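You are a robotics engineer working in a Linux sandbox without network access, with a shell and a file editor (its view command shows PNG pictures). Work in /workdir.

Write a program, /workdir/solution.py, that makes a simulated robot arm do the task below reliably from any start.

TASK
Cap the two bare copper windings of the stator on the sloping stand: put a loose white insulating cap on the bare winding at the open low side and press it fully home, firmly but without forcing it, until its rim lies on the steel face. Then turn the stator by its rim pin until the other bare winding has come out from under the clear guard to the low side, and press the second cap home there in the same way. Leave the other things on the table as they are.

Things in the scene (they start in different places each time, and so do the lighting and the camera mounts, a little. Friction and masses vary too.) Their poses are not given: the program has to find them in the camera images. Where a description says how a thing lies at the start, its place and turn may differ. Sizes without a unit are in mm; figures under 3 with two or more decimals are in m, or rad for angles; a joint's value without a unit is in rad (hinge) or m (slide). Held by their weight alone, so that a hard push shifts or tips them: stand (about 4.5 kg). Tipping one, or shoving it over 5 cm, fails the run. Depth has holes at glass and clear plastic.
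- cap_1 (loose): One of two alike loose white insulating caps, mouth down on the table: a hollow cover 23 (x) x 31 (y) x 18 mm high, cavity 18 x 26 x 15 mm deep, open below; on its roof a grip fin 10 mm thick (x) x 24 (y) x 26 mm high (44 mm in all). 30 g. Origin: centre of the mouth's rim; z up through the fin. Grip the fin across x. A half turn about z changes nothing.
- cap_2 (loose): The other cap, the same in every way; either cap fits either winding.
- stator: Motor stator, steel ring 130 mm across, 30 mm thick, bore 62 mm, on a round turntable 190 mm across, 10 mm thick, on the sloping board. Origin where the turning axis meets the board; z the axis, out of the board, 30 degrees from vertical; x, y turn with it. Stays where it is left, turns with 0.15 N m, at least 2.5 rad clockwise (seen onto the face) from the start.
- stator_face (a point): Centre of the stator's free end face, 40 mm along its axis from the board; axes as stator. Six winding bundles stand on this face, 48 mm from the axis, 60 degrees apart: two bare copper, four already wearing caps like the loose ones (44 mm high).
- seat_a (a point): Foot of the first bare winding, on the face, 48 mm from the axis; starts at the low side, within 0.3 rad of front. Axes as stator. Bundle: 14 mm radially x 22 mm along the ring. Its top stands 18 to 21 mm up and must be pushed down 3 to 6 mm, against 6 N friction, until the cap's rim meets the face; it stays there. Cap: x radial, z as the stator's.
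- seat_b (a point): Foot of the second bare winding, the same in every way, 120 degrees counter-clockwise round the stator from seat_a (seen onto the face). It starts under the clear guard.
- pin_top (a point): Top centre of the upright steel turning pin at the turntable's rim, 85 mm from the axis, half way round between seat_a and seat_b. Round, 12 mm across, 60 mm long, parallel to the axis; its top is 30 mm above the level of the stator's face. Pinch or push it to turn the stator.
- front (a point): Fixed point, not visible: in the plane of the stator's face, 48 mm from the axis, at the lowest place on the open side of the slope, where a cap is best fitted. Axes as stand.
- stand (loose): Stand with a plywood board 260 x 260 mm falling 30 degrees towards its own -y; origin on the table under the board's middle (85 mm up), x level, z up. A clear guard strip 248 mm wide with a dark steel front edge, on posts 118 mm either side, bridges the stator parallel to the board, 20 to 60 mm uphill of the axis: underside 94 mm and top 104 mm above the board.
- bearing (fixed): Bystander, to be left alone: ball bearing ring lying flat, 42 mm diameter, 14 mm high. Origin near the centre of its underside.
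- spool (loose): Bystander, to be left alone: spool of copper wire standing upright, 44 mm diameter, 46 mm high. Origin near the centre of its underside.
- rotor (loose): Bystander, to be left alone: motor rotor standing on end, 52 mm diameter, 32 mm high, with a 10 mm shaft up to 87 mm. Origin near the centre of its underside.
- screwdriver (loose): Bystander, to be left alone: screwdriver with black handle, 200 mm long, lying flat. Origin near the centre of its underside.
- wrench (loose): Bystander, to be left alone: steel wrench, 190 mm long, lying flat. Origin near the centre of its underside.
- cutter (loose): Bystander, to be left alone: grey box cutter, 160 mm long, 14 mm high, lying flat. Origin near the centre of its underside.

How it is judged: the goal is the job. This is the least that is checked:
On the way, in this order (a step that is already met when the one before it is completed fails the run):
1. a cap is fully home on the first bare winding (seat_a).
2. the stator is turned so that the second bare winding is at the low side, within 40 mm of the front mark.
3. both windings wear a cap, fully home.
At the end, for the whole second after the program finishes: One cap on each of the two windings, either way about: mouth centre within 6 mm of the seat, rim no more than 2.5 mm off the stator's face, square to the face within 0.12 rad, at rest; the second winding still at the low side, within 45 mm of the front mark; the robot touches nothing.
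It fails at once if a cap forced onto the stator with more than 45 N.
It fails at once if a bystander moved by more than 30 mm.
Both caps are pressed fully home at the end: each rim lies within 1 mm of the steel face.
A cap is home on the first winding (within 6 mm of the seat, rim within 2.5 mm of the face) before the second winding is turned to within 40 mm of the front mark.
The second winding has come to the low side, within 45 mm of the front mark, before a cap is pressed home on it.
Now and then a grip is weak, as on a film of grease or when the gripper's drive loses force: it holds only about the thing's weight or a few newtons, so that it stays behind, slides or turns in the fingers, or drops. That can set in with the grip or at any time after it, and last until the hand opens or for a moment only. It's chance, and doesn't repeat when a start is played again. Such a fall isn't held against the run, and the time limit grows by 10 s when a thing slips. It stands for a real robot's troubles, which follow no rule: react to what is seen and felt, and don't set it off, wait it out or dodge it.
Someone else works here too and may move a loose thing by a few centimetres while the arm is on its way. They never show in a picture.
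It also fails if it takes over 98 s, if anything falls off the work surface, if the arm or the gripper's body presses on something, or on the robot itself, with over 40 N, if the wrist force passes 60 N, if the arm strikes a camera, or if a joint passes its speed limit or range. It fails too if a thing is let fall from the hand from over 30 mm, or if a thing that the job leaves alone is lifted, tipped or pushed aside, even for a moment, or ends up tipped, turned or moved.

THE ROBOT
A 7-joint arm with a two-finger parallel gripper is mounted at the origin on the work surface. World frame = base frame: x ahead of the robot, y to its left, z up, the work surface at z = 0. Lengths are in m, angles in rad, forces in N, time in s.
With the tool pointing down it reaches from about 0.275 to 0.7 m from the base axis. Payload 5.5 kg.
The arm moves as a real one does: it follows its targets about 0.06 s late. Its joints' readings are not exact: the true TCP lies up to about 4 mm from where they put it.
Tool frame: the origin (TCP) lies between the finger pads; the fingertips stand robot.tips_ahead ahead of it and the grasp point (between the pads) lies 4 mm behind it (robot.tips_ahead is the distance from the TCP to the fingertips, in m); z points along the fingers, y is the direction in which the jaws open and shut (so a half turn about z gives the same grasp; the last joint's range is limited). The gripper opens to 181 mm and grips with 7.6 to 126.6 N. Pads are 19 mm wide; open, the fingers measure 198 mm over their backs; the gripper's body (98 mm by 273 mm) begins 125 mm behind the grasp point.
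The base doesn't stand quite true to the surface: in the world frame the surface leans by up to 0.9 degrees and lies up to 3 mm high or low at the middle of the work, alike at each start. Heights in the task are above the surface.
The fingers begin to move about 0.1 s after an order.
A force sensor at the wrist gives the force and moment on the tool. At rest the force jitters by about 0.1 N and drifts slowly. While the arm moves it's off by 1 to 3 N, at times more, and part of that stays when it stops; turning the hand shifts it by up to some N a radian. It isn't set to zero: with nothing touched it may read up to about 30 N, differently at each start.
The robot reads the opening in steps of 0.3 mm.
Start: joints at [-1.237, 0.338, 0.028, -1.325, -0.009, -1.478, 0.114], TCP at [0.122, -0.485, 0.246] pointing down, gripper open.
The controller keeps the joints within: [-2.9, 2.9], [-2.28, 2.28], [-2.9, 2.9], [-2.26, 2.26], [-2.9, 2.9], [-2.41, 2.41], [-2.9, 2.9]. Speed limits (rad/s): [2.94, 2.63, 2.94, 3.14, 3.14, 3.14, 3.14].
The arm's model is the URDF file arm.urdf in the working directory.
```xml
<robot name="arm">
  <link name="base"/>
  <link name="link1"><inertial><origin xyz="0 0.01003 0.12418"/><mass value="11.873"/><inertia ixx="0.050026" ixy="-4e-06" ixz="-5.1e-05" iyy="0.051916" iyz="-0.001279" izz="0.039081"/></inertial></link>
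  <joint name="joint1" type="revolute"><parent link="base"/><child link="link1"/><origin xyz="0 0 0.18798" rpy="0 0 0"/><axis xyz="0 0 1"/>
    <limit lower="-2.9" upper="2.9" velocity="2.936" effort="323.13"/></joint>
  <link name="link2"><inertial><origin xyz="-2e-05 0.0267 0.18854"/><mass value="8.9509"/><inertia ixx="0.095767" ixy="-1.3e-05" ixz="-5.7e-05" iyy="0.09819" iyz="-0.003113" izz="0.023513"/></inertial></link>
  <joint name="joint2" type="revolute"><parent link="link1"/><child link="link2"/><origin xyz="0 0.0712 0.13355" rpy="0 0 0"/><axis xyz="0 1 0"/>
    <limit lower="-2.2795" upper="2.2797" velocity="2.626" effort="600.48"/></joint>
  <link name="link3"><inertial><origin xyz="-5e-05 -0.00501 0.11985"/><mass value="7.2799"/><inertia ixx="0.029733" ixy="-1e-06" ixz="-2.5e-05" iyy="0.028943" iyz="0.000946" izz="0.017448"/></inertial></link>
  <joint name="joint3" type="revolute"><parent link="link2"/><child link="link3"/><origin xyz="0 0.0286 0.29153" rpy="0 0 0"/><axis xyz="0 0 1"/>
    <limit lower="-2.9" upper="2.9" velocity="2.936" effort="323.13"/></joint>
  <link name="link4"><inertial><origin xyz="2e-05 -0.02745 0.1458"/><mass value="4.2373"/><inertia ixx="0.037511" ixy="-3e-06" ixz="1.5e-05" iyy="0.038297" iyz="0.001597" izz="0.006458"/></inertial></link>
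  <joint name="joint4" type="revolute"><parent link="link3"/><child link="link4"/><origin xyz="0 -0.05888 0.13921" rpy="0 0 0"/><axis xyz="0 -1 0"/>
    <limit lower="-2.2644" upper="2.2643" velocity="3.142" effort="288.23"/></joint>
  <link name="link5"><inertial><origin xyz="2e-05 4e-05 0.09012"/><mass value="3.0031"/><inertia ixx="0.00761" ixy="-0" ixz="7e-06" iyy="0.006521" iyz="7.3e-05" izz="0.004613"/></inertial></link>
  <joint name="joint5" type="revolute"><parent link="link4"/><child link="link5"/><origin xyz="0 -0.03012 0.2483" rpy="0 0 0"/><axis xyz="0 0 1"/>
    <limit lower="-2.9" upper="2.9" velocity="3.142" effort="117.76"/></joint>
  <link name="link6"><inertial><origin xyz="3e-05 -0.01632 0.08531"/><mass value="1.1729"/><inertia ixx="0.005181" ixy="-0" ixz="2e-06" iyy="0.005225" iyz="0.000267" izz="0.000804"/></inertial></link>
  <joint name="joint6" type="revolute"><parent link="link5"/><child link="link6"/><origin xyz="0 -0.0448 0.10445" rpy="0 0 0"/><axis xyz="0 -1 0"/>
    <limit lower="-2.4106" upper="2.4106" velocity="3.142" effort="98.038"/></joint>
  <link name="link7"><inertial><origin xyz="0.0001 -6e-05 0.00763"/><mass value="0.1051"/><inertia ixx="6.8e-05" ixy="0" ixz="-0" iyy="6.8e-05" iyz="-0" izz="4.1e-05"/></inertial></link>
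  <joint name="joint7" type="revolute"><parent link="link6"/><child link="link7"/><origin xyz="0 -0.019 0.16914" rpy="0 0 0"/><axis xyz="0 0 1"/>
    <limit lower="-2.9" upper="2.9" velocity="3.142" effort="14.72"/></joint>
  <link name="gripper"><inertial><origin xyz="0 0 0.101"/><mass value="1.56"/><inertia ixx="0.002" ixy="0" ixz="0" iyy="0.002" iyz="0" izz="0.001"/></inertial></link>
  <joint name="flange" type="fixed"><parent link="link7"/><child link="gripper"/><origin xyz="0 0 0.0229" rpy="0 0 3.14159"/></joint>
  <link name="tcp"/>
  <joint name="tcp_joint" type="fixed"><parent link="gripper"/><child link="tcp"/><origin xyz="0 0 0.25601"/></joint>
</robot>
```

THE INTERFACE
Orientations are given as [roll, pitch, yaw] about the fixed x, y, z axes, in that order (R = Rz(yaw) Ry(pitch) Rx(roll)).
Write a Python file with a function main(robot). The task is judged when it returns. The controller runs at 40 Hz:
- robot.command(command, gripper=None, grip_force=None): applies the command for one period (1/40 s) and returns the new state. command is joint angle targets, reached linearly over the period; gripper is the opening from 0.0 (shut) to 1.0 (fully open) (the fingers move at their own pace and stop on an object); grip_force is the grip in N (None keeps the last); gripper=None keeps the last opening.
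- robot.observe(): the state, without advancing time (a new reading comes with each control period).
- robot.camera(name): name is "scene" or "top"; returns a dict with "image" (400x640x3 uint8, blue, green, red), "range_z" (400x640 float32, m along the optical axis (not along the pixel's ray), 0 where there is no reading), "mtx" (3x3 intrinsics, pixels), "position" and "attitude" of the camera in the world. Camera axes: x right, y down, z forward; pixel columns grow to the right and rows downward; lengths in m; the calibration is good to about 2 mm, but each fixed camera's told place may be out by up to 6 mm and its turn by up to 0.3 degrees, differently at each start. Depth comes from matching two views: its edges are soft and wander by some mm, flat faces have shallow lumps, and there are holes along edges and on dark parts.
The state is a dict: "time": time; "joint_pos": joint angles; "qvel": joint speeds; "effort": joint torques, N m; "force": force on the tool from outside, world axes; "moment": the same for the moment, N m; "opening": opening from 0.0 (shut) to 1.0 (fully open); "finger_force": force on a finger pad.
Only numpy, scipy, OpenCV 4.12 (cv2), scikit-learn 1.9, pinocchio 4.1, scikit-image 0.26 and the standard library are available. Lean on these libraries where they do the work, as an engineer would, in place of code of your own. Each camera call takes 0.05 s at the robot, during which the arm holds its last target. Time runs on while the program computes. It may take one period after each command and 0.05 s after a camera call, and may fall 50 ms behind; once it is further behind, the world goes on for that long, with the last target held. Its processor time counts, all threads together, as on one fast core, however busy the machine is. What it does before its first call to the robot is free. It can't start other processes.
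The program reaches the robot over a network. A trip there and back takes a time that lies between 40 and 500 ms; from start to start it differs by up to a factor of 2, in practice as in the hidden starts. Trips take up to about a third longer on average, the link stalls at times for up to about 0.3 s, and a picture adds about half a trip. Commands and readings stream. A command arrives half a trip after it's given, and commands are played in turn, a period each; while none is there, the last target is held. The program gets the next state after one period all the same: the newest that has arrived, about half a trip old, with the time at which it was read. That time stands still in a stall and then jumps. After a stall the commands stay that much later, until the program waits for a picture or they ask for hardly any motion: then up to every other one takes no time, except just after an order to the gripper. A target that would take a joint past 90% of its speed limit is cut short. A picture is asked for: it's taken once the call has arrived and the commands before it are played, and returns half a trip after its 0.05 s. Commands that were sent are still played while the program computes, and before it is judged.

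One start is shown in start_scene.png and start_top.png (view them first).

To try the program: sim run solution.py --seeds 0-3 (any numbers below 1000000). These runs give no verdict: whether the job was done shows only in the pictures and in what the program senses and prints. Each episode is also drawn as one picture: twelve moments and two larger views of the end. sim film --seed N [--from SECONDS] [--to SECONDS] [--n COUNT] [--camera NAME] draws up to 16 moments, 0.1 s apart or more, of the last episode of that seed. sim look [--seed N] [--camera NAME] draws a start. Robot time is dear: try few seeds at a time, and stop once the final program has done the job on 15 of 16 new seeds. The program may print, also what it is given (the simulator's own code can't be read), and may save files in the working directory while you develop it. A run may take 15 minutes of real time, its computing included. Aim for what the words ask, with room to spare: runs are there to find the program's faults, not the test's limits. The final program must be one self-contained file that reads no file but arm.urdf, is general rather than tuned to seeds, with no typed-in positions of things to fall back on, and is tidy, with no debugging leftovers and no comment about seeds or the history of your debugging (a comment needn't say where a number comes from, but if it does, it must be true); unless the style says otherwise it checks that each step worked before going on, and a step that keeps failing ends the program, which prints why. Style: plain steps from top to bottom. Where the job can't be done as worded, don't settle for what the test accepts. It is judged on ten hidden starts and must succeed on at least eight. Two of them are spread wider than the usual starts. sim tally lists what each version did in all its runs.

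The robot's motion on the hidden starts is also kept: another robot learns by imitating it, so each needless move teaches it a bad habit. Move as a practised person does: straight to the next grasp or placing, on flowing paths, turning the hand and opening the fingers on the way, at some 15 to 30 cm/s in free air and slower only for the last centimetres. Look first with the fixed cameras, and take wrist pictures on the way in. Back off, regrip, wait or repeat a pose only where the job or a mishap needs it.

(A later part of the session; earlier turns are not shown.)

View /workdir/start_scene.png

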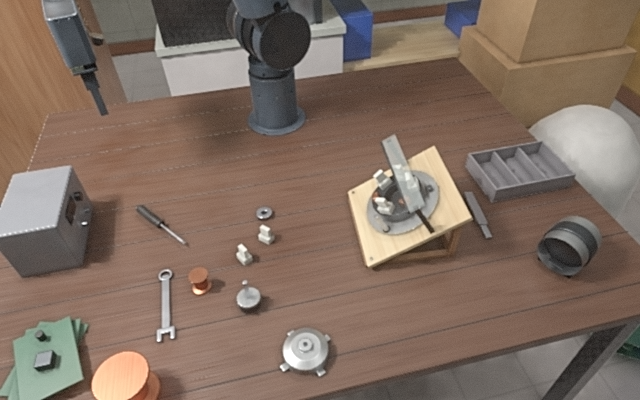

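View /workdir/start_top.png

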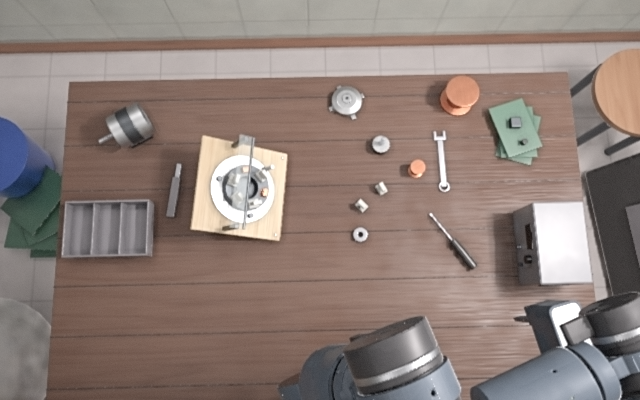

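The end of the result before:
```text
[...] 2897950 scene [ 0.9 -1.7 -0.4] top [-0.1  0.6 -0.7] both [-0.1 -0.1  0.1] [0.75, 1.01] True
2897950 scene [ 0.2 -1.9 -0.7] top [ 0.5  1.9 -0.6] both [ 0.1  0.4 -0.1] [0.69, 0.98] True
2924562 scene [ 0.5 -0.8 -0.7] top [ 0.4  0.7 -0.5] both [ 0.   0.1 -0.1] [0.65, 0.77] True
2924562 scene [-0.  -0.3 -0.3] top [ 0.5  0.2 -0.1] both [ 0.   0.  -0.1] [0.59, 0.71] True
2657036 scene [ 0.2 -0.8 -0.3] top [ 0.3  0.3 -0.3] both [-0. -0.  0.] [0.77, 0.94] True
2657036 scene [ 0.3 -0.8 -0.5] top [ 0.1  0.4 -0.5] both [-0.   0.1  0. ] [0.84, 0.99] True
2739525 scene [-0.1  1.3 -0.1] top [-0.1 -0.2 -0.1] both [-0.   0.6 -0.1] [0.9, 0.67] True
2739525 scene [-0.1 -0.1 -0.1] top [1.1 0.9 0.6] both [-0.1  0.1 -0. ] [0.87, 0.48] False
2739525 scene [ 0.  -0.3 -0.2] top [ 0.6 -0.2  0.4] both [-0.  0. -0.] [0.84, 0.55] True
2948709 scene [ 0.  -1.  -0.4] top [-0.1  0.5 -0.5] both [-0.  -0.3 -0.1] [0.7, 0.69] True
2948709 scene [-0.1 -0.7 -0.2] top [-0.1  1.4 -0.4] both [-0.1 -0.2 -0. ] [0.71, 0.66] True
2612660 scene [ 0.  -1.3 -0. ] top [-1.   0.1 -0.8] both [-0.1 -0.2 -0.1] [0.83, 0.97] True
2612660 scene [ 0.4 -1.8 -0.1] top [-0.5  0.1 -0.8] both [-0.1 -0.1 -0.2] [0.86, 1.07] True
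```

```bash
cd /workdir && cat -n solution.py | sed -n 1,420p
```

```bash
cd /workdir && cat -n solution.py | sed -n 421,900p; cat hook.py drop.py
```

```text
     1	"""Cap the two bare windings of the stator.
     2	
     3	Things are located by fitting drawn models to the two fixed cameras' pictures. Each cap is
     4	looked at once more in the hand, just above its winding, and pressed home with a light grip,
     5	so that its fin slides in the pads long before the force could do harm.
     6	
     7	Lengths are in m, except the outlines of solids (mm). Places are in the frame of the work surface.
     8	"""
     9	import copy
    10	
    11	import cv2
    12	import numpy as np
    13	import pinocchio as pin
    14	from numpy.lib.stride_tricks import sliding_window_view
    15	from scipy.spatial import KDTree
    16	from scipy.spatial.transform import Rotation
    17	
    18	cv2.setNumThreads(1)
    19	
    20	
    21	class Failed(Exception):
    22	    """A step cannot be done; the message says why."""
    23	
    24	
    25	def frame(xyz=(0, 0, 0), rotvec=(0, 0, 0)):
    26	    T = np.eye(4)
    27	    T[:3, :3] = cv2.Rodrigues(np.array(rotvec, float))[0]
    28	    T[:3, 3] = xyz
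    29	    return T
    30	
    31	
    32	def turn(angle):
    33	    return frame(rotvec=(0, 0, angle))
    34	
    35	
    36	def lift(height):
    37	    return frame((0, 0, height))
    38	
    39	
    40	def apply(T, points):
    41	    return np.asarray(points) @ T[:3, :3].T + T[:3, 3]
    42	
    43	
    44	inv = np.linalg.inv
    45	
    46	# ---------------------------------------------------------------- shapes
    47	
    48	
    49	class Solid:
    50	    """Convex solid between two counter-clockwise outlines; its sides share `shades` colours."""
    51	
    52	    def __init__(self, lower, upper, shades=4):
    53	        n = len(lower)
    54	        self.points = np.vstack([lower, upper]) / 1000
    55	        self.faces = [np.array([i, (i + 1) % n, (i + 1) % n + n, i + n]) for i in range(n)]
    56	        self.faces += [np.arange(n, 2 * n), np.arange(n)[::-1]]
    57	        self.shade = [i * shades // n for i in range(n)] + [shades, shades]
    58	        self.shades = shades + 1
    59	        a, b, c = (self.points[[face[k] for face in self.faces]] for k in range(3))
    60	        self.normals = np.cross(b - a, c - b)
    61	        self.offsets = (self.normals * a).sum(1)
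    62	
    63	
    64	def outline(x, y, z):
    65	    return [(x[0], y[0], z), (x[1], y[0], z), (x[1], y[1], z), (x[0], y[1], z)]
    66	
    67	
    68	def box(x, y, z):
    69	    return Solid(outline(x, y, z[0]), outline(x, y, z[1]))
    70	
    71	
    72	def cylinder(radius, z, sides, shades):
    73	    a = np.arange(sides) * 2 * np.pi / sides
    74	    return Solid(*(np.c_[radius * np.cos(a), radius * np.sin(a), np.full(sides, h)] for h in z), shades)
    75	
    76	
    77	CAP = [box((-11.5, 11.5), (-15.5, 15.5), (0, 18)), box((-5, 5), (-12, 12), (18, 44))]
    78	CAP_POINTS = np.vstack([solid.points for solid in CAP])
    79	WINDING = box((-7, 7), (-11, 11), (0, 19))
    80	PIN = cylinder(6, (-30, 30), 8, 2)
    81	BOARD = box((-130, 130), (-130, 130), (-10, 0))
    82	BASE = [BOARD, cylinder(95, (0, 10), 48, 8), cylinder(65, (10, 40), 32, 8), cylinder(31, (40, 40.1), 16, 1)]
    83	POSTS = [box((x - 5, x + 5), (35, 45), (0, 94)) for x in (-118, 118)]
    84	GLASS = box((-124, 124), (20, 60), (94, 104))
    85	GUARD_EDGE = box((-124, 124), (20, 23), (94, 104))
    86	STATOR_BOUNDS = cylinder(72, (25, 80), 12, 1).points
    87	FINGER = Solid(outline((-11.5, 11.5), (2, 14), -100), outline((-9, 9), (0.5, 7), 8))
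    88	# The rest of the hand is not drawn; what lies behind these boxes is left out of a fit.
    89	BLINDS = [box((-20, 20), (-65, 65), (-135, -95)), box((-35, 35), (-142, 142), (-330, -130)),
    90	          box((-72, -30), (-22, 22), (-215, -140))]
    91	
    92	SLOPE = np.radians(30)
    93	SEAT_RADIUS, PIN_RADIUS = 0.048, 0.085
    94	SEAT_A, PIN_AT, SEAT_B = 0, 1, 2      # places round the stator, in sixths of a turn
    95	
    96	
    97	# A stand is (x, y, yaw, angle of seat_a counter-clockwise from the front).
    98	def board_frame(stand):
    99	    return frame((stand[0], stand[1], 0.085), (0, 0, stand[2])) @ frame(rotvec=(SLOPE, 0, 0))
   100	
   101	
   102	def face_frame(stand, angle, radius, height=0.0):
   103	    """A place over the stator's face, `angle` from the front, with x pointing outwards."""
   104	    return board_frame(stand) @ turn(angle - np.pi / 2) @ frame((radius, 0, 0.040 + height))
   105	
   106	
   107	def angle_of(stand, place):
   108	    return stand[3] + place * np.pi / 3
   109	
   110	
   111	def seat_frame(stand, place):
   112	    return face_frame(stand, angle_of(stand, place), SEAT_RADIUS)
   113	
   114	
   115	# A model is a list of groups; a group is a list of (frame, solid), drawn in that order.
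   116	def stand_model(stand, bare):
   117	    board = board_frame(stand)
   118	    groups = [[(board, solid) for solid in BASE]]
   119	    for place in range(6):
   120	        seat = seat_frame(stand, place)
   121	        groups.append([(seat, solid) for solid in ([WINDING] if place in bare else CAP)])
   122	    groups.append([(face_frame(stand, angle_of(stand, PIN_AT), PIN_RADIUS), PIN)])
   123	    groups += [[(board, post)] for post in POSTS]
   124	    return groups + [[(board, GLASS), (board, GUARD_EDGE)]]
   125	
   126	
   127	def cap_model(cap):
   128	    return [[(cap, solid) for solid in CAP]]
   129	
   130	
   131	def hand_model(view, hand, width, cap=None):
   132	    fingers = [(hand @ turn(a) @ frame((0, width / 2, 0)), FINGER) for a in (np.pi, 0)]
   133	    far, near = fingers if apply(inv(hand), view.eye)[1] > 0 else fingers[::-1]
   134	    parts = [far, near] if cap is None else [(cap, CAP[0]), far, (cap, CAP[1]), near]
   135	    return [parts + [(hand, blind) for blind in BLINDS]]
   136	
   137	
   138	# ---------------------------------------------------------------- pictures
   139	
   140	# Calibration of the cell: the work surface in the base frame, averaged from depth pictures.
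   141	SURFACE = frame((0.5, 0, -0.0005), (-0.014, 0.0032, 0)) @ frame((-0.5, 0, 0))
   142	HIDDEN, TINTED = 127, 128             # labels: behind a blind; added behind the clear guard
   143	
   144	
   145	class View:
   146	    """One picture and its camera, whose told place is corrected by `shift` (x, y)."""
   147	
   148	    def __init__(self, shot, shift=(0, 0)):
   149	        self.shot = shot
   150	        self.image = shot["image"].astype(np.float32)
   151	        told = frame(shot["position"], Rotation.from_euler("xyz", shot["attitude"]).as_rotvec())
   152	        pose = frame((*shift, 0)) @ inv(SURFACE) @ told
   153	        self.eye = pose[:3, 3]
   154	        self.to_pixels = shot["mtx"] @ inv(pose)[:3]
   155	        self.to_rays = pose[:3, :3] @ inv(shot["mtx"])
   156	
   157	    def showing(self, image):
   158	        view = copy.copy(self)
   159	        view.image = image.astype(np.float32)
   160	        return view
   161	
   162	    def project(self, points):
   163	        p = np.asarray(points) @ self.to_pixels[:, :3].T + self.to_pixels[:, 3]
   164	        return p[..., :2] / p[..., 2:]
   165	
   166	    def point_at(self, pixel, height):
   167	        ray = self.to_rays @ (*pixel, 1)
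   168	        return self.eye + ray * (height - self.eye[2]) / ray[2]
   169	
   170	    def cloud(self):
   171	        depth = self.shot["range_z"]
   172	        v, u = np.indices(depth.shape)
   173	        return self.eye + np.dstack([u, v, np.ones_like(u)]) @ self.to_rays.T * depth[..., None]
   174	
   175	    def window(self, points, margin):
   176	        """(left, top, width, height) round the points; width and height are even."""
   177	        uv = self.project(points)
   178	        low = np.floor(uv.min(0) - margin).astype(int)
   179	        return (*low, *(np.ceil((uv.max(0) + margin - low) / 2).astype(int) * 2))
   180	
   181	    def crop(self, window, margin=0):
   182	        x, y, w, h = window
   183	        return cv2.getRectSubPix(self.image, (w + 2 * margin, h + 2 * margin), (x + (w - 1) / 2, y + (h - 1) / 2))
   184	
   185	
   186	def draw(view, model, window, scale):
   187	    """Picture of the model, `scale` times as fine as the camera's, with a label for each face."""
   188	    x, y, w, h = window
   189	    labels = np.zeros((round(h * scale), round(w * scale)), np.uint8)
   190	    jobs, label = [], 1
   191	    for group in model:
   192	        T, solid = group[0]
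   193	        order = -np.linalg.norm(apply(T, solid.points.mean(0)) - view.eye)
   194	        order = -np.inf if solid is BOARD else np.inf if group[-1][1] in BLINDS else order
   195	        for T, solid in group:
   196	            jobs.append((order, label, T, solid))
   197	            label += solid.shades
   198	    for _, label, T, solid in sorted(jobs):
   199	        uv = (view.project(apply(T, solid.points)) - (x, y) + 0.5) * scale - 0.5
   200	        uv = np.round(uv * 16).astype(np.int32)
   201	        if solid in BLINDS:
   202	            cv2.fillConvexPoly(labels, cv2.convexHull(uv), HIDDEN, shift=4)
   203	        elif solid is GLASS:
   204	            labels |= cv2.fillConvexPoly(np.zeros_like(labels), cv2.convexHull(uv), TINTED, shift=4)
   205	        else:
   206	            eye = (view.eye - T[:3, 3]) @ T[:3, :3]
   207	            for f in np.flatnonzero(solid.normals @ eye > solid.offsets):
   208	                cv2.fillConvexPoly(labels, uv[solid.faces[f]], label + solid.shade[f], shift=4)
   209	    return labels
   210	
   211	
   212	def soften(image):
   213	    """Blur as the lens does, and list the pixels in a column."""
   214	    return cv2.GaussianBlur(image, (3, 3), 0.7).reshape(image.shape[0] * image.shape[1], -1)
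   215	
   216	
   217	def coverage(labels, fine):
   218	    """The share each label has in each pixel of fine x fine cells, and the labels that occur."""
   219	    h, w = labels.shape[0] // fine, labels.shape[1] // fine
   220	    used = np.flatnonzero(np.bincount(labels.ravel()))
   221	    column = np.zeros(256, int)
   222	    column[used] = np.arange(len(used))
   223	    pixel = (np.arange(h * fine) // fine * w)[:, None] + np.arange(w * fine) // fine
   224	    counts = np.bincount((pixel * len(used) + column[labels]).ravel(), minlength=h * w * len(used))
   225	    return soften(counts.reshape(h, w, -1).astype(np.float32) / fine ** 2), used
   226	
   227	
   228	class Patch:
   229	    """A window of a view, compared with model(view, p). Every face takes the colour that suits it best."""
   230	
   231	    def __init__(self, view, window, model, fine=4, shrink=1):
   232	        self.view, self.window, self.model, self.fine, self.shrink = view, window, model, fine, shrink
   233	        self.pixels = self.reduce(view.crop(window), shrink).reshape(-1, 3)
   234	        self.mean = self.pixels.mean(0)
   235	        self.pixels -= self.mean
   236	        self.weights = np.ones((len(self.pixels), 1), np.float32)
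   237	
   238	    @staticmethod
   239	    def reduce(image, factor):
   240	        return cv2.resize(image, None, fx=1 / factor, fy=1 / factor, interpolation=cv2.INTER_AREA)
   241	
   242	    def labels(self, p):
   243	        return draw(self.view, self.model(self.view, p), self.window, self.fine / self.shrink)
   244	
   245	    def compare(self, p):
   246	        """Update colours, residuals and robust weights; `score` is the share of the variance explained."""
   247	        self.shares, self.used = coverage(self.labels(p), self.fine)
   248	        seen = self.shares[:, self.used == HIDDEN].sum(1) < 0.05
   249	        for _ in range(2):
   250	            weighted = (self.shares * (self.weights * seen[:, None])).T
   251	            self.solver = inv(weighted @ self.shares + 0.02 * np.eye(len(self.used), dtype=np.float32)) @ weighted
   252	            self.colours = self.solver @ self.pixels
   253	            self.residual = self.pixels - self.shares @ self.colours
   254	            self.weights = seen[:, None] / (1 + self.residual ** 2 @ np.full((3, 1), 1 / 2000, np.float32))
   255	        self.trust = 500 / (250 + (self.weights * self.residual ** 2).sum() / (self.weights.sum() + 1))
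   256	        spread = self.pixels[seen].var(0).sum() * seen.sum() if seen.sum() > 30 else 0
   257	        self.score = (spread - (self.residual[seen] ** 2).sum()) / (spread + 1e4)
   258	
   259	    def linearise(self, p, steps):
   260	        table = np.zeros((1, 256, 3), np.float32)
   261	        table[0, self.used] = np.clip(self.colours, -self.mean, 300 - self.mean)
   262	
   263	        def paint(p):
   264	            return soften(self.reduce(cv2.LUT(cv2.merge([self.labels(p)] * 3), table), self.fine))
   265	
   266	        slopes = np.stack([paint(p + step) - paint(p - step) for step in steps]) / 2
   267	        self.slopes = slopes - self.shares @ (self.solver @ slopes)
   268	
   269	
   270	def fit(patches, start, steps, spread=np.inf):
   271	    """Gauss-Newton fit of the parameters to the patches; returns them and each patch's score.
   272	
   273	    A step moves the picture by about half a pixel (0: fixed); `spread` is the doubt about `start`.
   274	    """
   275	    start, steps = np.array(start, float), np.array(steps, float)
   276	    free = steps > 0
   277	    pull = (40 * steps / spread)[free] ** 2
   278	    p, linearised_at = start.copy(), np.inf
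   279	    for _ in range(10):
   280	        stale = (np.abs(p - linearised_at) > 0.8 * steps).any()
   281	        linearised_at = p.copy() if stale else linearised_at
   282	        normal, gradient = np.diag(pull + 30), -pull * (p - start)[free] / steps[free]
   283	        for patch in patches:
   284	            patch.compare(p)
   285	            if stale:
   286	                patch.linearise(p, np.diag(steps)[free])
   287	            weighted = (patch.slopes * (patch.weights * patch.trust)).reshape(free.sum(), -1)
   288	            normal += weighted @ patch.slopes.reshape(free.sum(), -1).T
   289	            gradient += weighted @ patch.residual.ravel()
   290	        move = np.linalg.solve(normal, gradient)
   291	        p[free] += np.clip(1.3 * move, -4, 4) * steps[free]
   292	        if np.abs(move).max() < 0.07:
   293	            break
   294	    return p, [patch.score for patch in patches]
   295	
   296	
   297	def search(view, models, window, reach):
   298	    """Slide each model up to `reach` pixels; returns the best one's index, its shift and its score."""
   299	    _, _, w, h = window
   300	    pixels = sliding_window_view(view.crop(window, reach) - 128, (h, w), (0, 1)).reshape(-1, h * w)
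   301	    masks, bases = [], np.zeros((len(models), 12, h * w), np.float32)
   302	    for model, basis in zip(models, bases):
   303	        shares, used = coverage(draw(view, model, window, 3), 3)
   304	        seen = shares[:, used == HIDDEN].sum(1) < 0.05
   305	        faces = shares[:, (used != 0) & (used != HIDDEN)] * seen[:, None]
   306	        mask = cv2.dilate(np.uint8(faces.sum(1) > 0.5).reshape(h, w), np.ones((7, 7))).ravel() * seen
   307	        columns = np.c_[mask, faces[:, faces.sum(0) > 4] * mask[:, None]][:, :len(basis)]
   308	        basis[:columns.shape[1]] = np.linalg.qr(columns)[0].T
   309	        masks.append(mask.astype(np.float32))
   310	    energy = ((pixels @ bases.reshape(-1, h * w).T) ** 2).reshape(-1, 3, *bases.shape[:2]).sum(1)
   311	    variance = (pixels ** 2 @ np.transpose(masks)).reshape(-1, 3, len(models)).sum(1) - energy[..., 0]
   312	    scores = energy[..., 1:].sum(-1) / (np.abs(variance) + 4e4)
   313	    v, u, best = np.unravel_index(np.argmax(scores), (2 * reach + 1, 2 * reach + 1, len(models)))
   314	    return best, np.array([u, v]) - reach, scores.max()
   315	
   316	
   317	def shift_in_space(view, point, pixels):
   318	    """The level move of a point that shifts its image by `pixels`."""
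   319	    return view.point_at(view.project(point) + pixels, point[2]) - point
   320	
   321	
   322	# ---------------------------------------------------------------- finding things
   323	
   324	
   325	def rough_stand(top):
   326	    """Place and yaw of the stand from the sloping patch of plywood colour."""
   327	    points = top.cloud()
   328	    x, y, z = np.moveaxis(points, -1, 0)
   329	    blue, green, red = cv2.split(top.image)
   330	    wood = (green > 0.77 * red) & (blue < 0.93 * green) & (green > 1.15 * np.median(green[np.abs(z) < 0.02]))
   331	    wood &= (z > 0.02) & (z < 0.18) & (x > 0.1) & (np.hypot(x, y) < 0.95)
   332	    if wood.sum() < 500:
   333	        raise Failed("the stand's board is not in the top picture")
   334	    _, parts = cv2.connectedComponents(np.uint8(wood))
   335	    points, on_board = points[wood], parts[wood] == np.argmax(np.bincount(parts[wood]))
   336	    near = np.linalg.norm(points - np.median(points[on_board], axis=0), axis=1) < 0.32
   337	    terms = np.c_[points[:, :2], np.ones(len(points))]
   338	    for _ in range(5):
   339	        plane = np.linalg.lstsq(terms[on_board], points[on_board, 2], rcond=None)[0]
   340	        on_board = near & (np.abs(terms @ plane - points[:, 2]) < 0.012)
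   341	    yaw = np.arctan2(-plane[0], plane[1])
   342	    middle = np.percentile(apply(turn(-yaw), points[on_board]), (1, 99), axis=0).mean(0)
   343	    return np.r_[apply(turn(yaw), middle)[:2], yaw, 0]
   344	
   345	
   346	def rough_angle(top, stand, bare, angles):
   347	    """The angle of the stator that puts its bare windings where the picture is most coppery."""
   348	    _, green, red = cv2.split(cv2.GaussianBlur(top.image, (7, 7), 1.5))
   349	    tops = [[face_frame(stand, angle + place * np.pi / 3, SEAT_RADIUS, 0.015)[:3, 3] for place in bare] for angle in angles]
   350	    u, v = np.moveaxis(np.round(top.project(tops)).astype(int), -1, 0)
   351	    return angles[np.argmax((red - green)[v, u].sum(1))]
   352	
   353	
   354	def fit_board(view, stand, model, steps):
   355	    window = view.window(apply(board_frame(stand), BOARD.points), 9)
   356	    return fit([Patch(view, window, model, shrink=2)], stand, steps)[0]
   357	
   358	
   359	def fit_stator(views, stand, model, steps=(0.001, 0.001, 0, 0.02), spread=np.inf):
   360	    bounds = apply(board_frame(stand), STATOR_BOUNDS)
   361	    return fit([Patch(view, view.window(bounds, 2), model) for view in views], stand, steps, spread)
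   362	
   363	
   364	def find_stand(top, scene, bare):
   365	    """The stand, and for each camera the shift that makes the two agree on it."""
   366	    def model(view, stand):
   367	        return stand_model(stand, bare)
   368	
   369	    stand = rough_stand(top)
   370	    stand[3] = rough_angle(top, stand, bare, np.arange(-0.6, 0.61, 0.04))
   371	    stand = fit_board(top, stand, model, (0.003, 0.003, 0.03, 0.06))
   372	    from_top, (top_score,) = fit_stator([top], stand, model)
   373	    stand = fit_board(scene, from_top, model, (0.003, 0.003, 0, 0))
   374	    from_scene, (scene_score,) = fit_stator([scene], stand, model, spread=(1, 1, 1, 0.005))
   375	    if min(top_score, scene_score) < 0.5:
   376	        raise Failed("the stator's model does not match the pictures")
   377	    stand = (from_top + from_scene) / 2
   378	    return stand, {"top": (stand - from_top)[:2], "scene": (stand - from_scene)[:2]}
   379	
   380	
   381	UPRIGHT = [turn(yaw) for yaw in np.arange(12) * np.pi / 12]
   382	# A toppled cap rests on an edge of its roof and on the tip of its fin.
   383	TOPPLED = [turn(yaw) @ frame((-0.02, 0, height), (0, np.pi / 2 + droop, 0)) @ turn(side)
   384	           for side, height, droop in ((0, 0.0155, 0.245), (np.pi / 2, 0.0178, 0.134))
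   385	           for yaw in np.arange(24) * np.pi / 12]
   386	
   387	
   388	def is_upright(cap):
   389	    return cap[2, 2] > 0.9
   390	
   391	
   392	def fit_cap(view, cap, hand=(), spread=np.inf):
   393	    """Refine a cap's place and yaw on the table; returns its frame and score."""
   394	    def placed(p):
   395	        return frame(cap[:3, 3] + (p[0], p[1], 0), (0, 0, p[2])) @ frame(-cap[:3, 3]) @ cap
   396	
   397	    window = view.window(apply(cap, CAP_POINTS), 3)
   398	    patch = Patch(view, window, lambda view, p: cap_model(placed(p)) + list(hand), fine=6)
   399	    p, (score,) = fit([patch], np.zeros(3), (0.001, 0.001, 0.08), spread)
   400	    return placed(p), score
   401	
   402	
   403	def search_cap(view, near, reach, postures):
   404	    """The best frame for a cap within `reach` pixels of `near` (x, y), and its score."""
   405	    at, middle = frame((*near, 0)), np.r_[near, 0.018]
   406	    window = (*np.round(view.project(middle)).astype(int) - 17, 34, 34)
   407	    best, pixels, score = search(view, [cap_model(at @ T) for T in postures], window, reach)
   408	    return frame(shift_in_space(view, middle, pixels)) @ at @ postures[best], score
   409	
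   410	
   411	def height_of(view, cap):
   412	    """How far the depth picture puts the cap above the table round it."""
   413	    u, v = np.round(view.project(apply(cap, (0, 0, 0.022)))).astype(int)
   414	    v, u = np.mgrid[v - 25:v + 26, u - 25:u + 26]
   415	    depth = view.shot["range_z"][v.clip(0, 399), u.clip(0, 639)]
   416	    z = np.ma.masked_where(depth == 0, depth * (np.dstack([u, v, np.ones_like(u)]) @ view.to_rays[2]))
   417	    return np.ma.filled(np.ma.median(z[22:29, 22:29]) - np.ma.median(z), 0.0)
   418	
   419	
   420	def find_loose_caps(top, scene, stand, count, postures):
```

```text
   421	    """The `count` most cap-like small bright things on the table, placed as the scene camera sees them."""
   422	    blue = top.image[..., 0]
   423	    ring = cv2.circle(np.zeros((21, 21), np.float32), (10, 10), 9, 1, 2)
   424	    spots = cv2.blur(blue, (7, 7)) - cv2.filter2D(blue, -1, ring / ring.sum())
   425	    v, u = np.nonzero((spots == cv2.dilate(spots, np.ones((11, 11)))) & (spots > 30))
   426	    places = []
   427	    for i in np.argsort(-spots[v, u]):
   428	        point = top.point_at((u[i], v[i]), 0.018)
   429	        x, y, _ = apply(turn(-stand[2]), point - (*stand[:2], 0))
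   430	        if point[0] > 0.2 and 0.27 < np.hypot(*point[:2]) < 0.8 and (abs(x) > 0.135 or abs(y) > 0.115):
   431	            places.append(point[:2])
   432	    found = []
   433	    for place in places[:count + 6]:
   434	        cap, score = search_cap(top, place, 2, postures)
   435	        if score > 0.55:
   436	            cap, top_score = fit_cap(top, cap)
   437	            near = apply(cap, (0, 0, 0.02))[:2]
   438	            cap, _ = search_cap(scene, near, 2, [frame((*-near, 0)) @ cap])
   439	            cap, scene_score = fit_cap(scene, cap, spread=(0.003, 0.003, 0.02))
   440	            found.append((score + top_score + scene_score + min(height_of(scene, cap) / 0.02, 1), cap))
   441	    caps = []
   442	    for score, cap in sorted(found, key=lambda f: -f[0]):
   443	        if score > 2.85 and all(np.linalg.norm(cap[:3, 3] - other[:3, 3]) > 0.02 for other in caps):
   444	            caps.append(cap)
   445	    if len(caps) < count:
   446	        raise Failed(f"{len(caps)} loose cap(s) seen on the table, {count} needed")
   447	    return caps[:count]
   448	
   449	
   450	def follow_cap(before, now, cap, hand):
   451	    """Where the cap of an earlier picture is now, up to about 6 cm away; None if it is not there."""
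   452	    reach = 25
   453	    window = before.window(apply(cap, CAP_POINTS), 3)
   454	    mask = cv2.dilate(np.uint8(draw(before, cap_model(cap), window, 1) > 0), np.ones((5, 5)))
   455	    likeness = cv2.matchTemplate(now.crop(window, reach), before.crop(window), cv2.TM_CCOEFF_NORMED, mask=mask)
   456	    shifts = np.dstack(np.meshgrid(*[np.arange(-reach, reach + 1)] * 2))
   457	    best = np.unravel_index(np.nanargmax(likeness - 0.004 * np.linalg.norm(shifts, axis=2)), likeness.shape)
   458	    if likeness[best] < 0.68:
   459	        return None
   460	    moved = frame(shift_in_space(now, apply(cap, (0, 0, 0.025)), shifts[best])) @ cap
   461	    return fit_cap(now, moved, hand, spread=(0.002, 0.002, 0.05))[0]
   462	
   463	
   464	def find_fingers(view, hand, width):
   465	    """Level offset of the open fingers in the picture from `hand`; zero if they are not seen well."""
   466	    half = 500 * width + 8
   467	    window = view.window(apply(hand, box((-10, 10), (-half, half), (-60, 8)).points), 5)
   468	    dark = view.showing(np.minimum(view.image, np.percentile(view.crop(window), 70, axis=(0, 1))))
   469	    _, pixels, score = search(dark, [hand_model(dark, hand, width)], window, 5)
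   470	    if score < 0.55:
   471	        return np.zeros(2)
   472	    window = (*(window[:2] + pixels), *window[2:])
   473	    patch = Patch(dark, window, lambda view, p: hand_model(view, frame((*p, 0)) @ hand, width), fine=6)
   474	    return fit([patch], shift_in_space(dark, hand[:3, 3], pixels)[:2], (0.0012, 0.0012), 0.003)[0]
   475	
   476	
   477	# ---------------------------------------------------------------- the arm
   478	
   479	RATE = 40
   480	STROKE = 0.181
   481	MODEL = pin.buildModelFromUrdf("arm.urdf")
   482	DATA = MODEL.createData()
   483	TCP = MODEL.getFrameId("tcp")
   484	MOVING = [0, 1, 3, 4, 5, 6]           # the third joint keeps its angle, so the elbow stays up
   485	DOWN = frame(rotvec=(np.pi, 0, 0))
   486	SHOULDER, WRIST, REACH = np.array([0, 0, 0.3215]), (0, 0, -0.448), 0.768
   487	FAST, TURN_SPEED = 0.28, 1.4          # m/s, rad/s
   488	
   489	
   490	def sag(xy):
   491	    """How much lower the hand is than its joints say; calibrated by touching the surface."""
   492	    return 0.0045 * np.hypot(*xy) - 0.0012
   493	
   494	
   495	def forward(q):
   496	    pin.framesForwardKinematics(MODEL, DATA, np.asarray(q))
   497	    T = inv(SURFACE) @ DATA.oMf[TCP].homogeneous
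   498	    T[2, 3] -= sag(T[:2, 3])
   499	    return T
   500	
   501	
   502	def inverse(T, q):
   503	    goal = SURFACE @ frame((0, 0, sag(T[:2, 3]))) @ T
   504	    q = q.copy()
   505	    for _ in range(15):
   506	        J = pin.computeFrameJacobian(MODEL, DATA, q, TCP, pin.LOCAL_WORLD_ALIGNED)
   507	        now = pin.updateFramePlacement(MODEL, DATA, TCP)
   508	        error = np.concatenate([goal[:3, 3] - now.translation, pin.log3(goal[:3, :3] @ now.rotation.T)])
   509	        q[MOVING] += np.linalg.solve(J[:, MOVING], error)
   510	        if np.abs(error).max() < 2e-4 and (np.abs(q) < MODEL.upperPositionLimit - 0.03).all():
   511	            return q
   512	    raise Failed(f"the hand cannot reach {T[:3, 3].round(3)}")
   513	
   514	
   515	# Paths run through poses (x, y, z, tilt about x, tilt about y, spin); the spin is not wrapped.
   516	def frame_of(pose):
   517	    return frame(pose[:3], (pose[3], pose[4], 0)) @ turn(pose[5]) @ DOWN
   518	
   519	
   520	def pose_of(T, spin, period=np.pi):
   521	    """The pose of a tool frame, turned by whole periods so that its spin is nearest to `spin`."""
   522	    tilt = Rotation.align_vectors([-T[:3, 2]], [(0, 0, 1)])[0]
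   523	    x = tilt.inv().apply(T[:3, 0])
   524	    own = np.arctan2(x[1], x[0])
   525	    return np.r_[T[:3, 3], tilt.as_rotvec()[:2], own + period * np.round((spin - own) / period)]
   526	
   527	
   528	def within_reach(T, pivot):
   529	    """Lean the hand about `pivot` as far as is needed for the arm to reach its wrist."""
   530	    to_wrist, to_shoulder = apply(T, WRIST) - pivot, SHOULDER - pivot
   531	    a, b = np.linalg.norm(to_wrist), np.linalg.norm(to_shoulder)
   532	    lean = np.arccos(to_wrist @ to_shoulder / (a * b)) - np.arccos(np.clip((a * a + b * b - REACH ** 2) / (2 * a * b), -1, 1))
   533	    axis = np.cross(to_wrist, to_shoulder)
   534	    return frame(pivot, max(lean, 0) * axis / np.linalg.norm(axis)) @ frame(-pivot) @ T
   535	
   536	
   537	def smooth_path(start, legs, blend):
   538	    """One pose a period along the legs (pose, speed), with corners rounded over `blend` seconds."""
   539	    poses, times = [start], [0]
   540	    for pose, speed in legs:
   541	        d = pose - poses[-1]
   542	        times.append(times[-1] + max(np.linalg.norm(d[:3]) / speed, np.linalg.norm(d[3:]) / TURN_SPEED, 1e-3))
   543	        poses.append(pose)
   544	    n = int(blend * RATE)
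   545	    t = np.arange(1 - n, np.ceil(times[-1] * RATE) + n) / RATE
   546	    kernel = np.hanning(n + 2)[1:-1]
   547	    return np.stack([np.convolve(np.interp(t, times, c), kernel / kernel.sum(), "valid") for c in np.transpose(poses)], 1)
   548	
   549	
   550	class Arm:
   551	    """The robot. `offset` is where the cameras see the hand, less where its joints put it."""
   552	
   553	    def __init__(self, robot):
   554	        self.robot = robot
   555	        self.state = robot.observe()
   556	        self.q = np.array(self.state["joint_pos"])
   557	        T = forward(self.q)
   558	        self.pose = pose_of(T, np.arctan2(T[1, 0], T[0, 0]))
   559	        self.lookout = self.pose          # from here the arm hides nothing from either camera
   560	        self.offset = np.zeros(3)
   561	        self.shifts = {"top": (0, 0), "scene": (0, 0)}
   562	        self.fingers = (None, None)
   563	        self.way_out = []
   564	
   565	    @property
   566	    def hand(self):
   567	        return frame(self.offset) @ forward(self.state["joint_pos"])
   568	
   569	    @property
   570	    def width(self):
   571	        return self.state["opening"] * STROKE
   572	
   573	    @property
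   574	    def force(self):
   575	        return self.state["force"] @ SURFACE[:3, :3]
   576	
   577	    @property
   578	    def target(self):
   579	        return frame(self.offset) @ frame_of(self.pose)
   580	
   581	    def aim(self, T, spin, pivot=None):
   582	        """The pose that brings the hand to the frame T."""
   583	        T = frame(-self.offset) @ T
   584	        return pose_of(within_reach(T, T[:3, 3] if pivot is None else pivot - self.offset), spin)
   585	
   586	    def set_fingers(self, width, force=None):
   587	        self.fingers = (width / STROKE, force)
   588	
   589	    def back_out(self, distance):
   590	        """Have the next move begin by drawing back along the fingers."""
   591	        self.way_out = [(self.aim(self.target @ lift(-distance), self.pose[5]), 0.16)]
   592	
   593	    def step(self, pose):
   594	        self.pose, self.q = pose, inverse(frame_of(pose), self.q)
   595	        self.state = self.robot.command(self.q, *self.fingers)
   596	
   597	    def wait(self, seconds, until=lambda: False):
   598	        for _ in range(round(seconds * RATE)):
   599	            self.step(self.pose)
   600	            if until():
   601	                return True
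   602	        return False
   603	
   604	    def move(self, legs, blend=0.55, until=lambda: False, brake=0):
   605	        """Follow the legs; if `until` comes true, stop within `brake` periods and return True."""
   606	        path = smooth_path(self.pose, self.way_out + legs, blend)
   607	        self.way_out = []
   608	        last = len(path) - 1
   609	
   610	        def at(index):
   611	            whole = min(int(index), last - 1)
   612	            return path[whole] + (path[whole + 1] - path[whole]) * (min(index, last) - whole)
   613	
   614	        index = 0.0
   615	        while index < last:
   616	            ahead = inverse(frame_of(at(index + 1)), self.q)
   617	            index += min(1, 0.6 / max((np.abs(ahead - self.q) * RATE / MODEL.velocityLimit).max(), 1e-6))
   618	            self.step(at(index))
   619	            if until():
   620	                for pace in np.linspace(1, 0, brake + 2)[1:-1]:
   621	                    index += pace
   622	                    self.step(at(index))
   623	                return True
   624	        return False
   625	
   626	    def look(self, *names):
   627	        views = [View(self.robot.camera(name), self.shifts[name]) for name in names]
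   628	        self.state = self.robot.observe()
   629	        return views
   630	
   631	
   632	# ---------------------------------------------------------------- the steps
   633	
   634	GRIP_FORCE = 14.0       # N: the fin slides in the pads at a little over 20 N
   635	HOME_FORCE = 13.0       # N: about twice the winding's friction
   636	GRIP_HEIGHT = 0.034     # TCP above the cap's rim, which leaves the fin 8 mm to slide
   637	TIPS = 0.008
   638	FIN, OPEN, PARTED = 0.010, 0.040, 0.030       # widths between the pads
   639	CLEAR = 0.115           # fingertips and a carried cap travel this high, above the rotor's shaft
   640	LOOK_HEIGHT = 0.050     # rim above the stator's face when the held cap is looked at
   641	GRASP = turn(np.pi / 2) @ DOWN                # the hand's axes on a cap
   642	NUDGES = (0, 0), (0, 0), (0, 0.0025), (0, -0.0025), (0.0025, 0), (-0.0025, 0)
   643	# Boxes (low corner, high corner) that the fingers, the hand's body and the wrist keep free.
   644	HAND_SPACE = np.array([[(-15, -36, -120), (15, 36, 8)], [(-60, -149, -260), (60, 149, -117)],
   645	                       [(-85, -85, -540), (85, 85, -140)]]) / 1000
   646	
   647	
   648	class Bench:
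   649	    """What is known: the stand, its bare windings and the loose caps, each in the order of work."""
   650	
   651	    def __init__(self, arm):
   652	        self.bare = [SEAT_A, SEAT_B]
   653	        views = arm.look("top", "scene")
   654	        self.stand, arm.shifts = find_stand(*views, self.bare)
   655	        self.top, self.scene = (View(view.shot, arm.shifts[name]) for view, name in zip(views, ("top", "scene")))
   656	        self.find_caps(UPRIGHT)
   657	
   658	    def find_caps(self, postures):
   659	        caps = find_loose_caps(self.top, self.scene, self.stand, len(self.bare), postures)
   660	        self.caps = sorted(caps, key=lambda cap: (is_upright(cap), -np.linalg.norm(cap[:2, 3] - self.stand[:2])))
   661	
   662	    def seat(self):
   663	        return seat_frame(self.stand, self.bare[0])
   664	
   665	    def guard_points(self):
   666	        edges = (0.02, 0.094), (0.02, 0.104), (0.06, 0.104), (-0.01, 0.084)
   667	        return apply(board_frame(self.stand), [(x, y, z) for x in np.linspace(-0.124, 0.124, 25) for y, z in edges])
   668	
   669	    def obstacles(self, cap):
   670	        """Points on everything but the cap. Depth misses the rotor's shaft, so all its size are given one."""
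   671	        points = self.scene.cloud()[::2, ::2].reshape(-1, 3)
   672	        x, y, z = points.T
   673	        points = points[(x > 0.15) & (x < 0.9) & (np.abs(y) < 0.75) & (np.abs(z) < 0.22)]
   674	        points[:, 2] -= np.median(points[:, 2])
   675	        points = points[(points[:, 2] > 0.012) & (np.linalg.norm(points - apply(cap, (0, 0, 0.02)), axis=1) > 0.045)]
   676	        small = points[(np.abs(points[:, 2] - 0.04) < 0.014) & (np.linalg.norm(points[:, :2] - self.stand[:2], axis=1) > 0.17)]
   677	        shafts = [small * (1, 1, 0) + (0, 0, height) for height in (0.06, 0.09)]
   678	        return np.unique(np.round(np.vstack([points, *shafts, self.guard_points()]) / 0.006), axis=0) * 0.006
   679	
   680	    def free_spots(self, obstacles):
   681	        """Places on plain table with room round them."""
   682	        spots = np.mgrid[0.32:0.65:0.05, -0.35:0.3:0.05].reshape(2, -1).T
   683	        spots = spots[KDTree(obstacles[:, :2]).query(spots)[0] > 0.06]
   684	        windows = [self.top.window([(*spot, 0)], 13) for spot in spots]
   685	        return [spot for spot, window in zip(spots, windows) if np.ptp(cv2.blur(self.top.crop(window)[..., 0], (3, 3))) < 45]
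   686	
   687	
   688	def is_clear(hand, points):
   689	    local = apply(inv(hand), points)
   690	    return not any(((local > low) & (local < high)).all(1).any() for low, high in HAND_SPACE)
   691	
   692	
   693	def held_cap(grip):
   694	    """The cap in the tool frame, for a grip (slide along the fin, depth, pitch)."""
   695	    return frame((grip[0], 0, 0), (0, grip[2], 0)) @ lift(grip[1]) @ inv(GRASP)
   696	
   697	
   698	def close_on(arm, width):
   699	    """Close the fingers; True if they then hold something of this width, perhaps a little askew."""
   700	    arm.set_fingers(0, GRIP_FORCE)
   701	    return arm.wait(1.3, until=lambda: -0.0015 < arm.width - width < 0.006 and arm.state["finger_force"] > 0.5)
   702	
   703	
   704	def has_lost_cap(arm):
   705	    return arm.width < FIN - 0.004
   706	
   707	
   708	def look_for_caps(arm, bench):
   709	    """After a mishap: clear the cameras' view and find the loose caps afresh."""
   710	    arm.set_fingers(OPEN)
   711	    arm.move([(arm.lookout, FAST)])
   712	    bench.top, bench.scene = arm.look("top", "scene")
   713	    bench.find_caps(UPRIGHT + TOPPLED)
   714	
   715	
   716	def grasp_for(cap, bench):
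   717	    """The hand on the fin, rolled if need be so that its wide body passes the guard."""
   718	    for roll in sorted(np.arange(-0.35, 0.36, 0.05), key=abs):
   719	        hand = cap @ lift(GRIP_HEIGHT) @ GRASP @ frame(rotvec=(roll, 0, 0))
   720	        if is_clear(hand, bench.guard_points()):
   721	            return hand
   722	    raise Failed("a cap lies too close to the guard for the hand")
   723	
   724	
   725	def pick_up(arm, bench):
   726	    """Go to the next cap, look again in case it was moved, and grip its fin. Returns the grip or None."""
   727	    cap = bench.caps[0]
   728	    bearing = np.arctan2(cap[1, 3], cap[0, 3])
   729	    spin = np.clip((arm.pose[5] + bench.stand[2]) / 2, bearing - 0.9, bearing + 1.1)
   730	    above = CLEAR + TIPS - GRIP_HEIGHT
   731	    arm.set_fingers(OPEN)
   732	    arm.move([(arm.aim(grasp_for(cap, bench) @ lift(-above), spin), FAST)])
   733	
   734	    scene, = arm.look("scene")
   735	    arm.offset[:2] += find_fingers(scene, arm.hand, arm.width)
   736	    cap = follow_cap(bench.scene, scene, cap, hand_model(scene, arm.hand, arm.width))
   737	    if cap is None:
   738	        return None
   739	    grasp = grasp_for(cap, bench)
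   740	    stages = (above - 0.025, 0.15), (0.022, 0.15), (0, 0.06)
   741	    arm.move([(arm.aim(grasp @ lift(-back), arm.pose[5]), speed) for back, speed in stages], blend=0.4)
   742	    gripped = close_on(arm, FIN)
   743	    arm.back_out(CLEAR - 0.01)
   744	    if not gripped:
   745	        return None
   746	    down = arm.hand[:3, :3].T @ (0, 0, -1)
   747	    return np.array([0, GRIP_HEIGHT, np.arctan2(down[0], down[2])])
   748	
   749	
   750	def over_seat(arm, bench, grip, place):
   751	    """The pose that holds the cap at `place`, a frame relative to its seat."""
   752	    cap = bench.seat() @ place
   753	    return arm.aim(cap @ inv(held_cap(grip)), bench.stand[2], pivot=cap[:3, 3])
   754	
   755	
   756	def viewing_place(bench):
   757	    """Just above the seat, swung as little as lets the top camera see the cap past the hand's body."""
   758	    for swing in np.arange(0, -0.5, -0.05):
   759	        place = lift(LOOK_HEIGHT) @ turn(swing)
   760	        _, along_fin, up = apply(inv(bench.seat() @ place), bench.top.eye)
   761	        if abs(along_fin) > 0.27 * up:
   762	            break
   763	    return place
   764	
   765	
   766	def carry(arm, bench, grip):
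   767	    """Bring the cap to the viewing place, arriving along the stator's axis. False if it slips out."""
   768	    place = viewing_place(bench)
   769	    legs = [(over_seat(arm, bench, grip, lift(0.03) @ place), FAST), (over_seat(arm, bench, grip, place), 0.08)]
   770	    return not arm.move(legs, until=lambda: has_lost_cap(arm), brake=12)
   771	
   772	
   773	def look_at_held_cap(arm, bench, grip, doubtful):
   774	    """Refit the stand, the hand's offset and the grip to both cameras' pictures. Returns the grip."""
   775	    arm.wait(0.1)
   776	    views = arm.look("scene", "top")
   777	    hand = lift(-arm.offset[2]) @ arm.hand
   778	
   779	    def model(view, stand, p):
   780	        moved = frame(p[:3]) @ hand
   781	        return stand_model(stand, bench.bare) + hand_model(view, moved, FIN, moved @ held_cap(p[3:]))
   782	
   783	    def stand_only(view, stand):
   784	        return model(view, stand, start)
   785	
   786	    start = np.r_[0, 0, 0, grip]
   787	    stand, scores = fit_stator(views, bench.stand, stand_only, spread=(0.001, 0.001, 1, 0.05))
   788	    if np.mean(scores) < 0.68:
   789	        stand = fit_board(views[0], stand, stand_only, (0.004, 0.004, 0.03, 0))
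   790	        stand[3] = rough_angle(views[1], stand, bench.bare, stand[3] + np.arange(-0.4, 0.41, 0.04))
   791	        stand, scores = fit_stator(views, stand, stand_only)
   792	        if np.mean(scores) < 0.55:
   793	            raise Failed("the stator is not where it was seen")
   794	    bench.stand = stand
   795	
   796	    bounds = apply(hand, box((-18, 18), (-14, 14), (-35, 42)).points)
   797	    patches = [Patch(view, view.window(bounds, 4), lambda view, p: model(view, stand, p), fine=6) for view in views]
   798	    steps = 0.001, 0.001, 0.001, 0.001, 0.001, 0.05
   799	
   800	    def likeness(p):
   801	        for patch in patches:
   802	            patch.compare(p)
   803	        return sum(patch.score for patch in patches)
   804	
   805	    p = start
   806	    if doubtful:
   807	        p = max((start + (0, 0, 0, 0, depth, pitch) for depth in (0, -0.005, 0.005, 0.01) for pitch in (0, -0.25, 0.25)), key=likeness)
   808	    p, _ = fit(patches, p, steps, (0.004, 0.004, 0.001, 0.004, 0.004, 0.15))
   809	    # Small changes of depth and pitch are noise: the joints know them better than the pictures do.
   810	    print('loose', (p * 1000).round(1), np.round(_, 2), np.round(scores, 2))
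   811	    if abs(p[4] - p[2] - grip[1]) < 0.004 and abs(p[5] - grip[2]) < 0.14:
   812	        p, _ = fit(patches, np.r_[p[:2], 0, p[3], grip[1:]], steps * np.array([1, 1, 1, 1, 0, 0]), (0.004, 0.004, 0.0004, 0.004, 1, 1))
   813	    print('held', (p * 1000).round(1), np.round(_, 2))
   814	    arm.offset = np.r_[arm.offset[:2] + p[:2], p[2]]
   815	    return p[3:]
   816	
   817	
   818	def press_home(arm, bench, grip, nudge):
   819	    """Lower the cap over the winding; True once it is pressed firmly with its rim at the face."""
   820	    to_seat = inv(bench.seat())
   821	    # The last millimetres sideways are made by leaning the hand a trifle, not by moving the wrist:
   822	    # the big joints stick and then jump when they reverse.
   823	    wrist = apply(inv(held_cap(grip)), WRIST)
   824	    lean = (apply(to_seat @ arm.target, WRIST)[:2] - nudge - wrist[:2]) / wrist[2]
   825	    lean *= np.linalg.norm(lean) < 0.02
   826	    free = [arm.force] * 16
   827	    height = force = 0.0
   828	
   829	    def stopped():
   830	        nonlocal height, force
   831	        height = (to_seat @ arm.hand @ held_cap(grip))[2, 3]
   832	        if height > 0.024:
   833	            free.append(arm.force)
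   834	        before, force = force, to_seat[2, :3] @ (arm.force - np.mean(free[-16:-6], axis=0))
   835	        on_top_of_winding = min(before, force) > 4 and height > 0.0095
   836	        return force > HOME_FORCE or on_top_of_winding or has_lost_cap(arm)
   837	
   838	    # A weak grip lets the fin slide until the fingertips meet the roof, a hard stop to creep up on.
   839	    slack = np.clip(grip[1] - TIPS - 0.018, 0, 0.016)
   840	    stages = (0.036, 0.045), (0.009, 0.025), (max(0.0045 - slack, -0.004), 0.008), (-0.006 - slack, 0.0025)
   841	    arm.move([(over_seat(arm, bench, grip, frame((*nudge, h), (-lean[1], lean[0], 0))), speed) for h, speed in stages],
   842	             blend=0.3, until=stopped)
   843	    print('press', round(height * 1000, 1), round(force, 1), lean.round(4))
   844	    return force > HOME_FORCE and height < 0.0035 and not has_lost_cap(arm)
   845	
   846	
   847	def put_on(arm, bench, grip):
   848	    """Press the held cap home and let go. False if it slips out first."""
   849	    for attempt, nudge in enumerate(NUDGES):
   850	        grip = look_at_held_cap(arm, bench, grip, doubtful=attempt > 0)
   851	        if press_home(arm, bench, grip, nudge):
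   852	            arm.set_fingers(PARTED)
   853	            arm.wait(0.15)
   854	            arm.back_out(0.04)
   855	            return True
   856	        if has_lost_cap(arm):
   857	            arm.back_out(0.06)
   858	            return False
   859	        print("The cap caught on the winding; trying again.")
   860	        arm.back_out(0.015)
   861	        arm.move([(over_seat(arm, bench, grip, viewing_place(bench)), 0.08)], blend=0.3)
   862	    raise Failed("the cap does not go over the winding")
   863	
   864	
   865	def can_follow(arm, poses, obstacles):
   866	    q = arm.q
   867	    try:
   868	        for pose in smooth_path(arm.pose, [(pose, FAST) for pose in poses], 0.55)[::3]:
   869	            q = inverse(frame_of(pose), q)
   870	            if abs(q[5]) < 0.25 or not is_clear(frame(arm.offset) @ frame_of(pose), obstacles):
   871	                return False
   872	    except Failed:
   873	        return False
   874	    return True
   875	
   876	
   877	def plan_standing_up(arm, bench):
   878	    """Poses (above, at) for gripping a toppled cap with a leaning hand, and for setting it down upright.
   879	
   880	    Where the hand has no room to lean, the cap is only laid somewhere that gives it room.
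   881	    """
   882	    cap = bench.caps[0]
   883	    obstacles = bench.obstacles(cap)
   884	    lying = frame(apply(cap, (0, 0, 0.013)), (0, 0, np.arctan2(cap[1, 2], cap[0, 2])))
   885	    spots = sorted(bench.free_spots(obstacles), key=lambda spot: np.linalg.norm(spot - lying[:2, 3]))[:14]
   886	
   887	    def leaning(angle):
   888	        return lying @ frame(rotvec=(0, angle, 0)) @ lift(0.007) @ DOWN
   889	
   890	    def visit(hand, spin):
   891	        return [pose_of(frame(-arm.offset) @ T, spin, 2 * np.pi) for T in (lift(0.1) @ hand @ lift(-0.04), hand @ lift(-0.04), hand)]
   892	
   893	    for lean, swing in ((0.85, -1.7), (0.6, -1.5), (0, 0)):
   894	        for hand in (leaning(lean), leaning(lean) @ turn(np.pi)):
   895	            take = visit(hand, lying[1, 3] / lying[0, 3])
   896	            if not can_follow(arm, take, obstacles):
   897	                continue
   898	            for spot in spots:
   899	                for yaw in sorted(np.arange(-6, 6) * np.pi / 6, key=abs):
   900	                    move = frame((*spot, 0), (0, 0, yaw)) @ frame(-lying[:3, 3]) @ lying @ frame(rotvec=(0, swing, 0)) @ inv(lying)

import pickle as _pk
_LOG=[];_PICS=[];_EV=[]
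class _R:
    def __init__(s,r): s.r=r; s.tips_ahead=r.tips_ahead
    def observe(s): return s.r.observe()
    def command(s,q,g=None,f=None):
        st=s.r.command(q,g,f); _LOG.append((np.array(q),g,st)); return st
    def camera(s,n):
        c=s.r.camera(n); _PICS.append((n,c,s.r.observe(),len(_LOG))); return c
_main=main
def _wrap(name):
    f=globals()[name]
    def g(arm,*a,**k):
        import copy
        ev=dict(name=name,args=copy.deepcopy(a[1:]),stand=a[0].stand.copy(),bare=list(a[0].bare),caps=list(a[0].caps),offset=arm.offset.copy(),shifts=arm.shifts,i0=len(_LOG),p0=len(_PICS),t0=arm.state['time']);_EV.append(ev)
        r=f(arm,*a,**k); ev.update(stand1=a[0].stand.copy(),ret=copy.deepcopy(r),i1=len(_LOG),offset1=arm.offset.copy(),t1=arm.state['time']); return r
    globals()[name]=g
def main(robot):
    for n in ('pick_up','look_at_held_cap','press_home','turn_stator','stand_up','look_for_caps'): _wrap(n)
    try: _main(_R(robot))
    finally:
        key=int(abs(_PICS[0][1]['position'][0])*1e7); print('key',key)
        _pk.dump((_LOG,_PICS,_EV),open(f'data/r_{key}.pkl','wb'))

_carry=carry;_n=[0]
def carry(arm,bench,grip):
    _n[0]+=1
    if _n[0]==1:
        st=arm.step;k=[0];when=24+int(bench.stand[0]*1e5)%14
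        def step(p):
            k[0]+=1
            if k[0]==when: arm.set_fingers(.02)
            if k[0]==when+6: arm.set_fingers(0)
            st(p)
        arm.step=step
    return _carry(arm,bench,grip)
_fc=Bench.find_caps
def _f(s,p):
    _fc(s,p); print('caps',[(c[:3,3].round(3).tolist(),c[:3,2].round(2).tolist(),c[2,0].round(2)) for c in s.caps])
Bench.find_caps=_f
```

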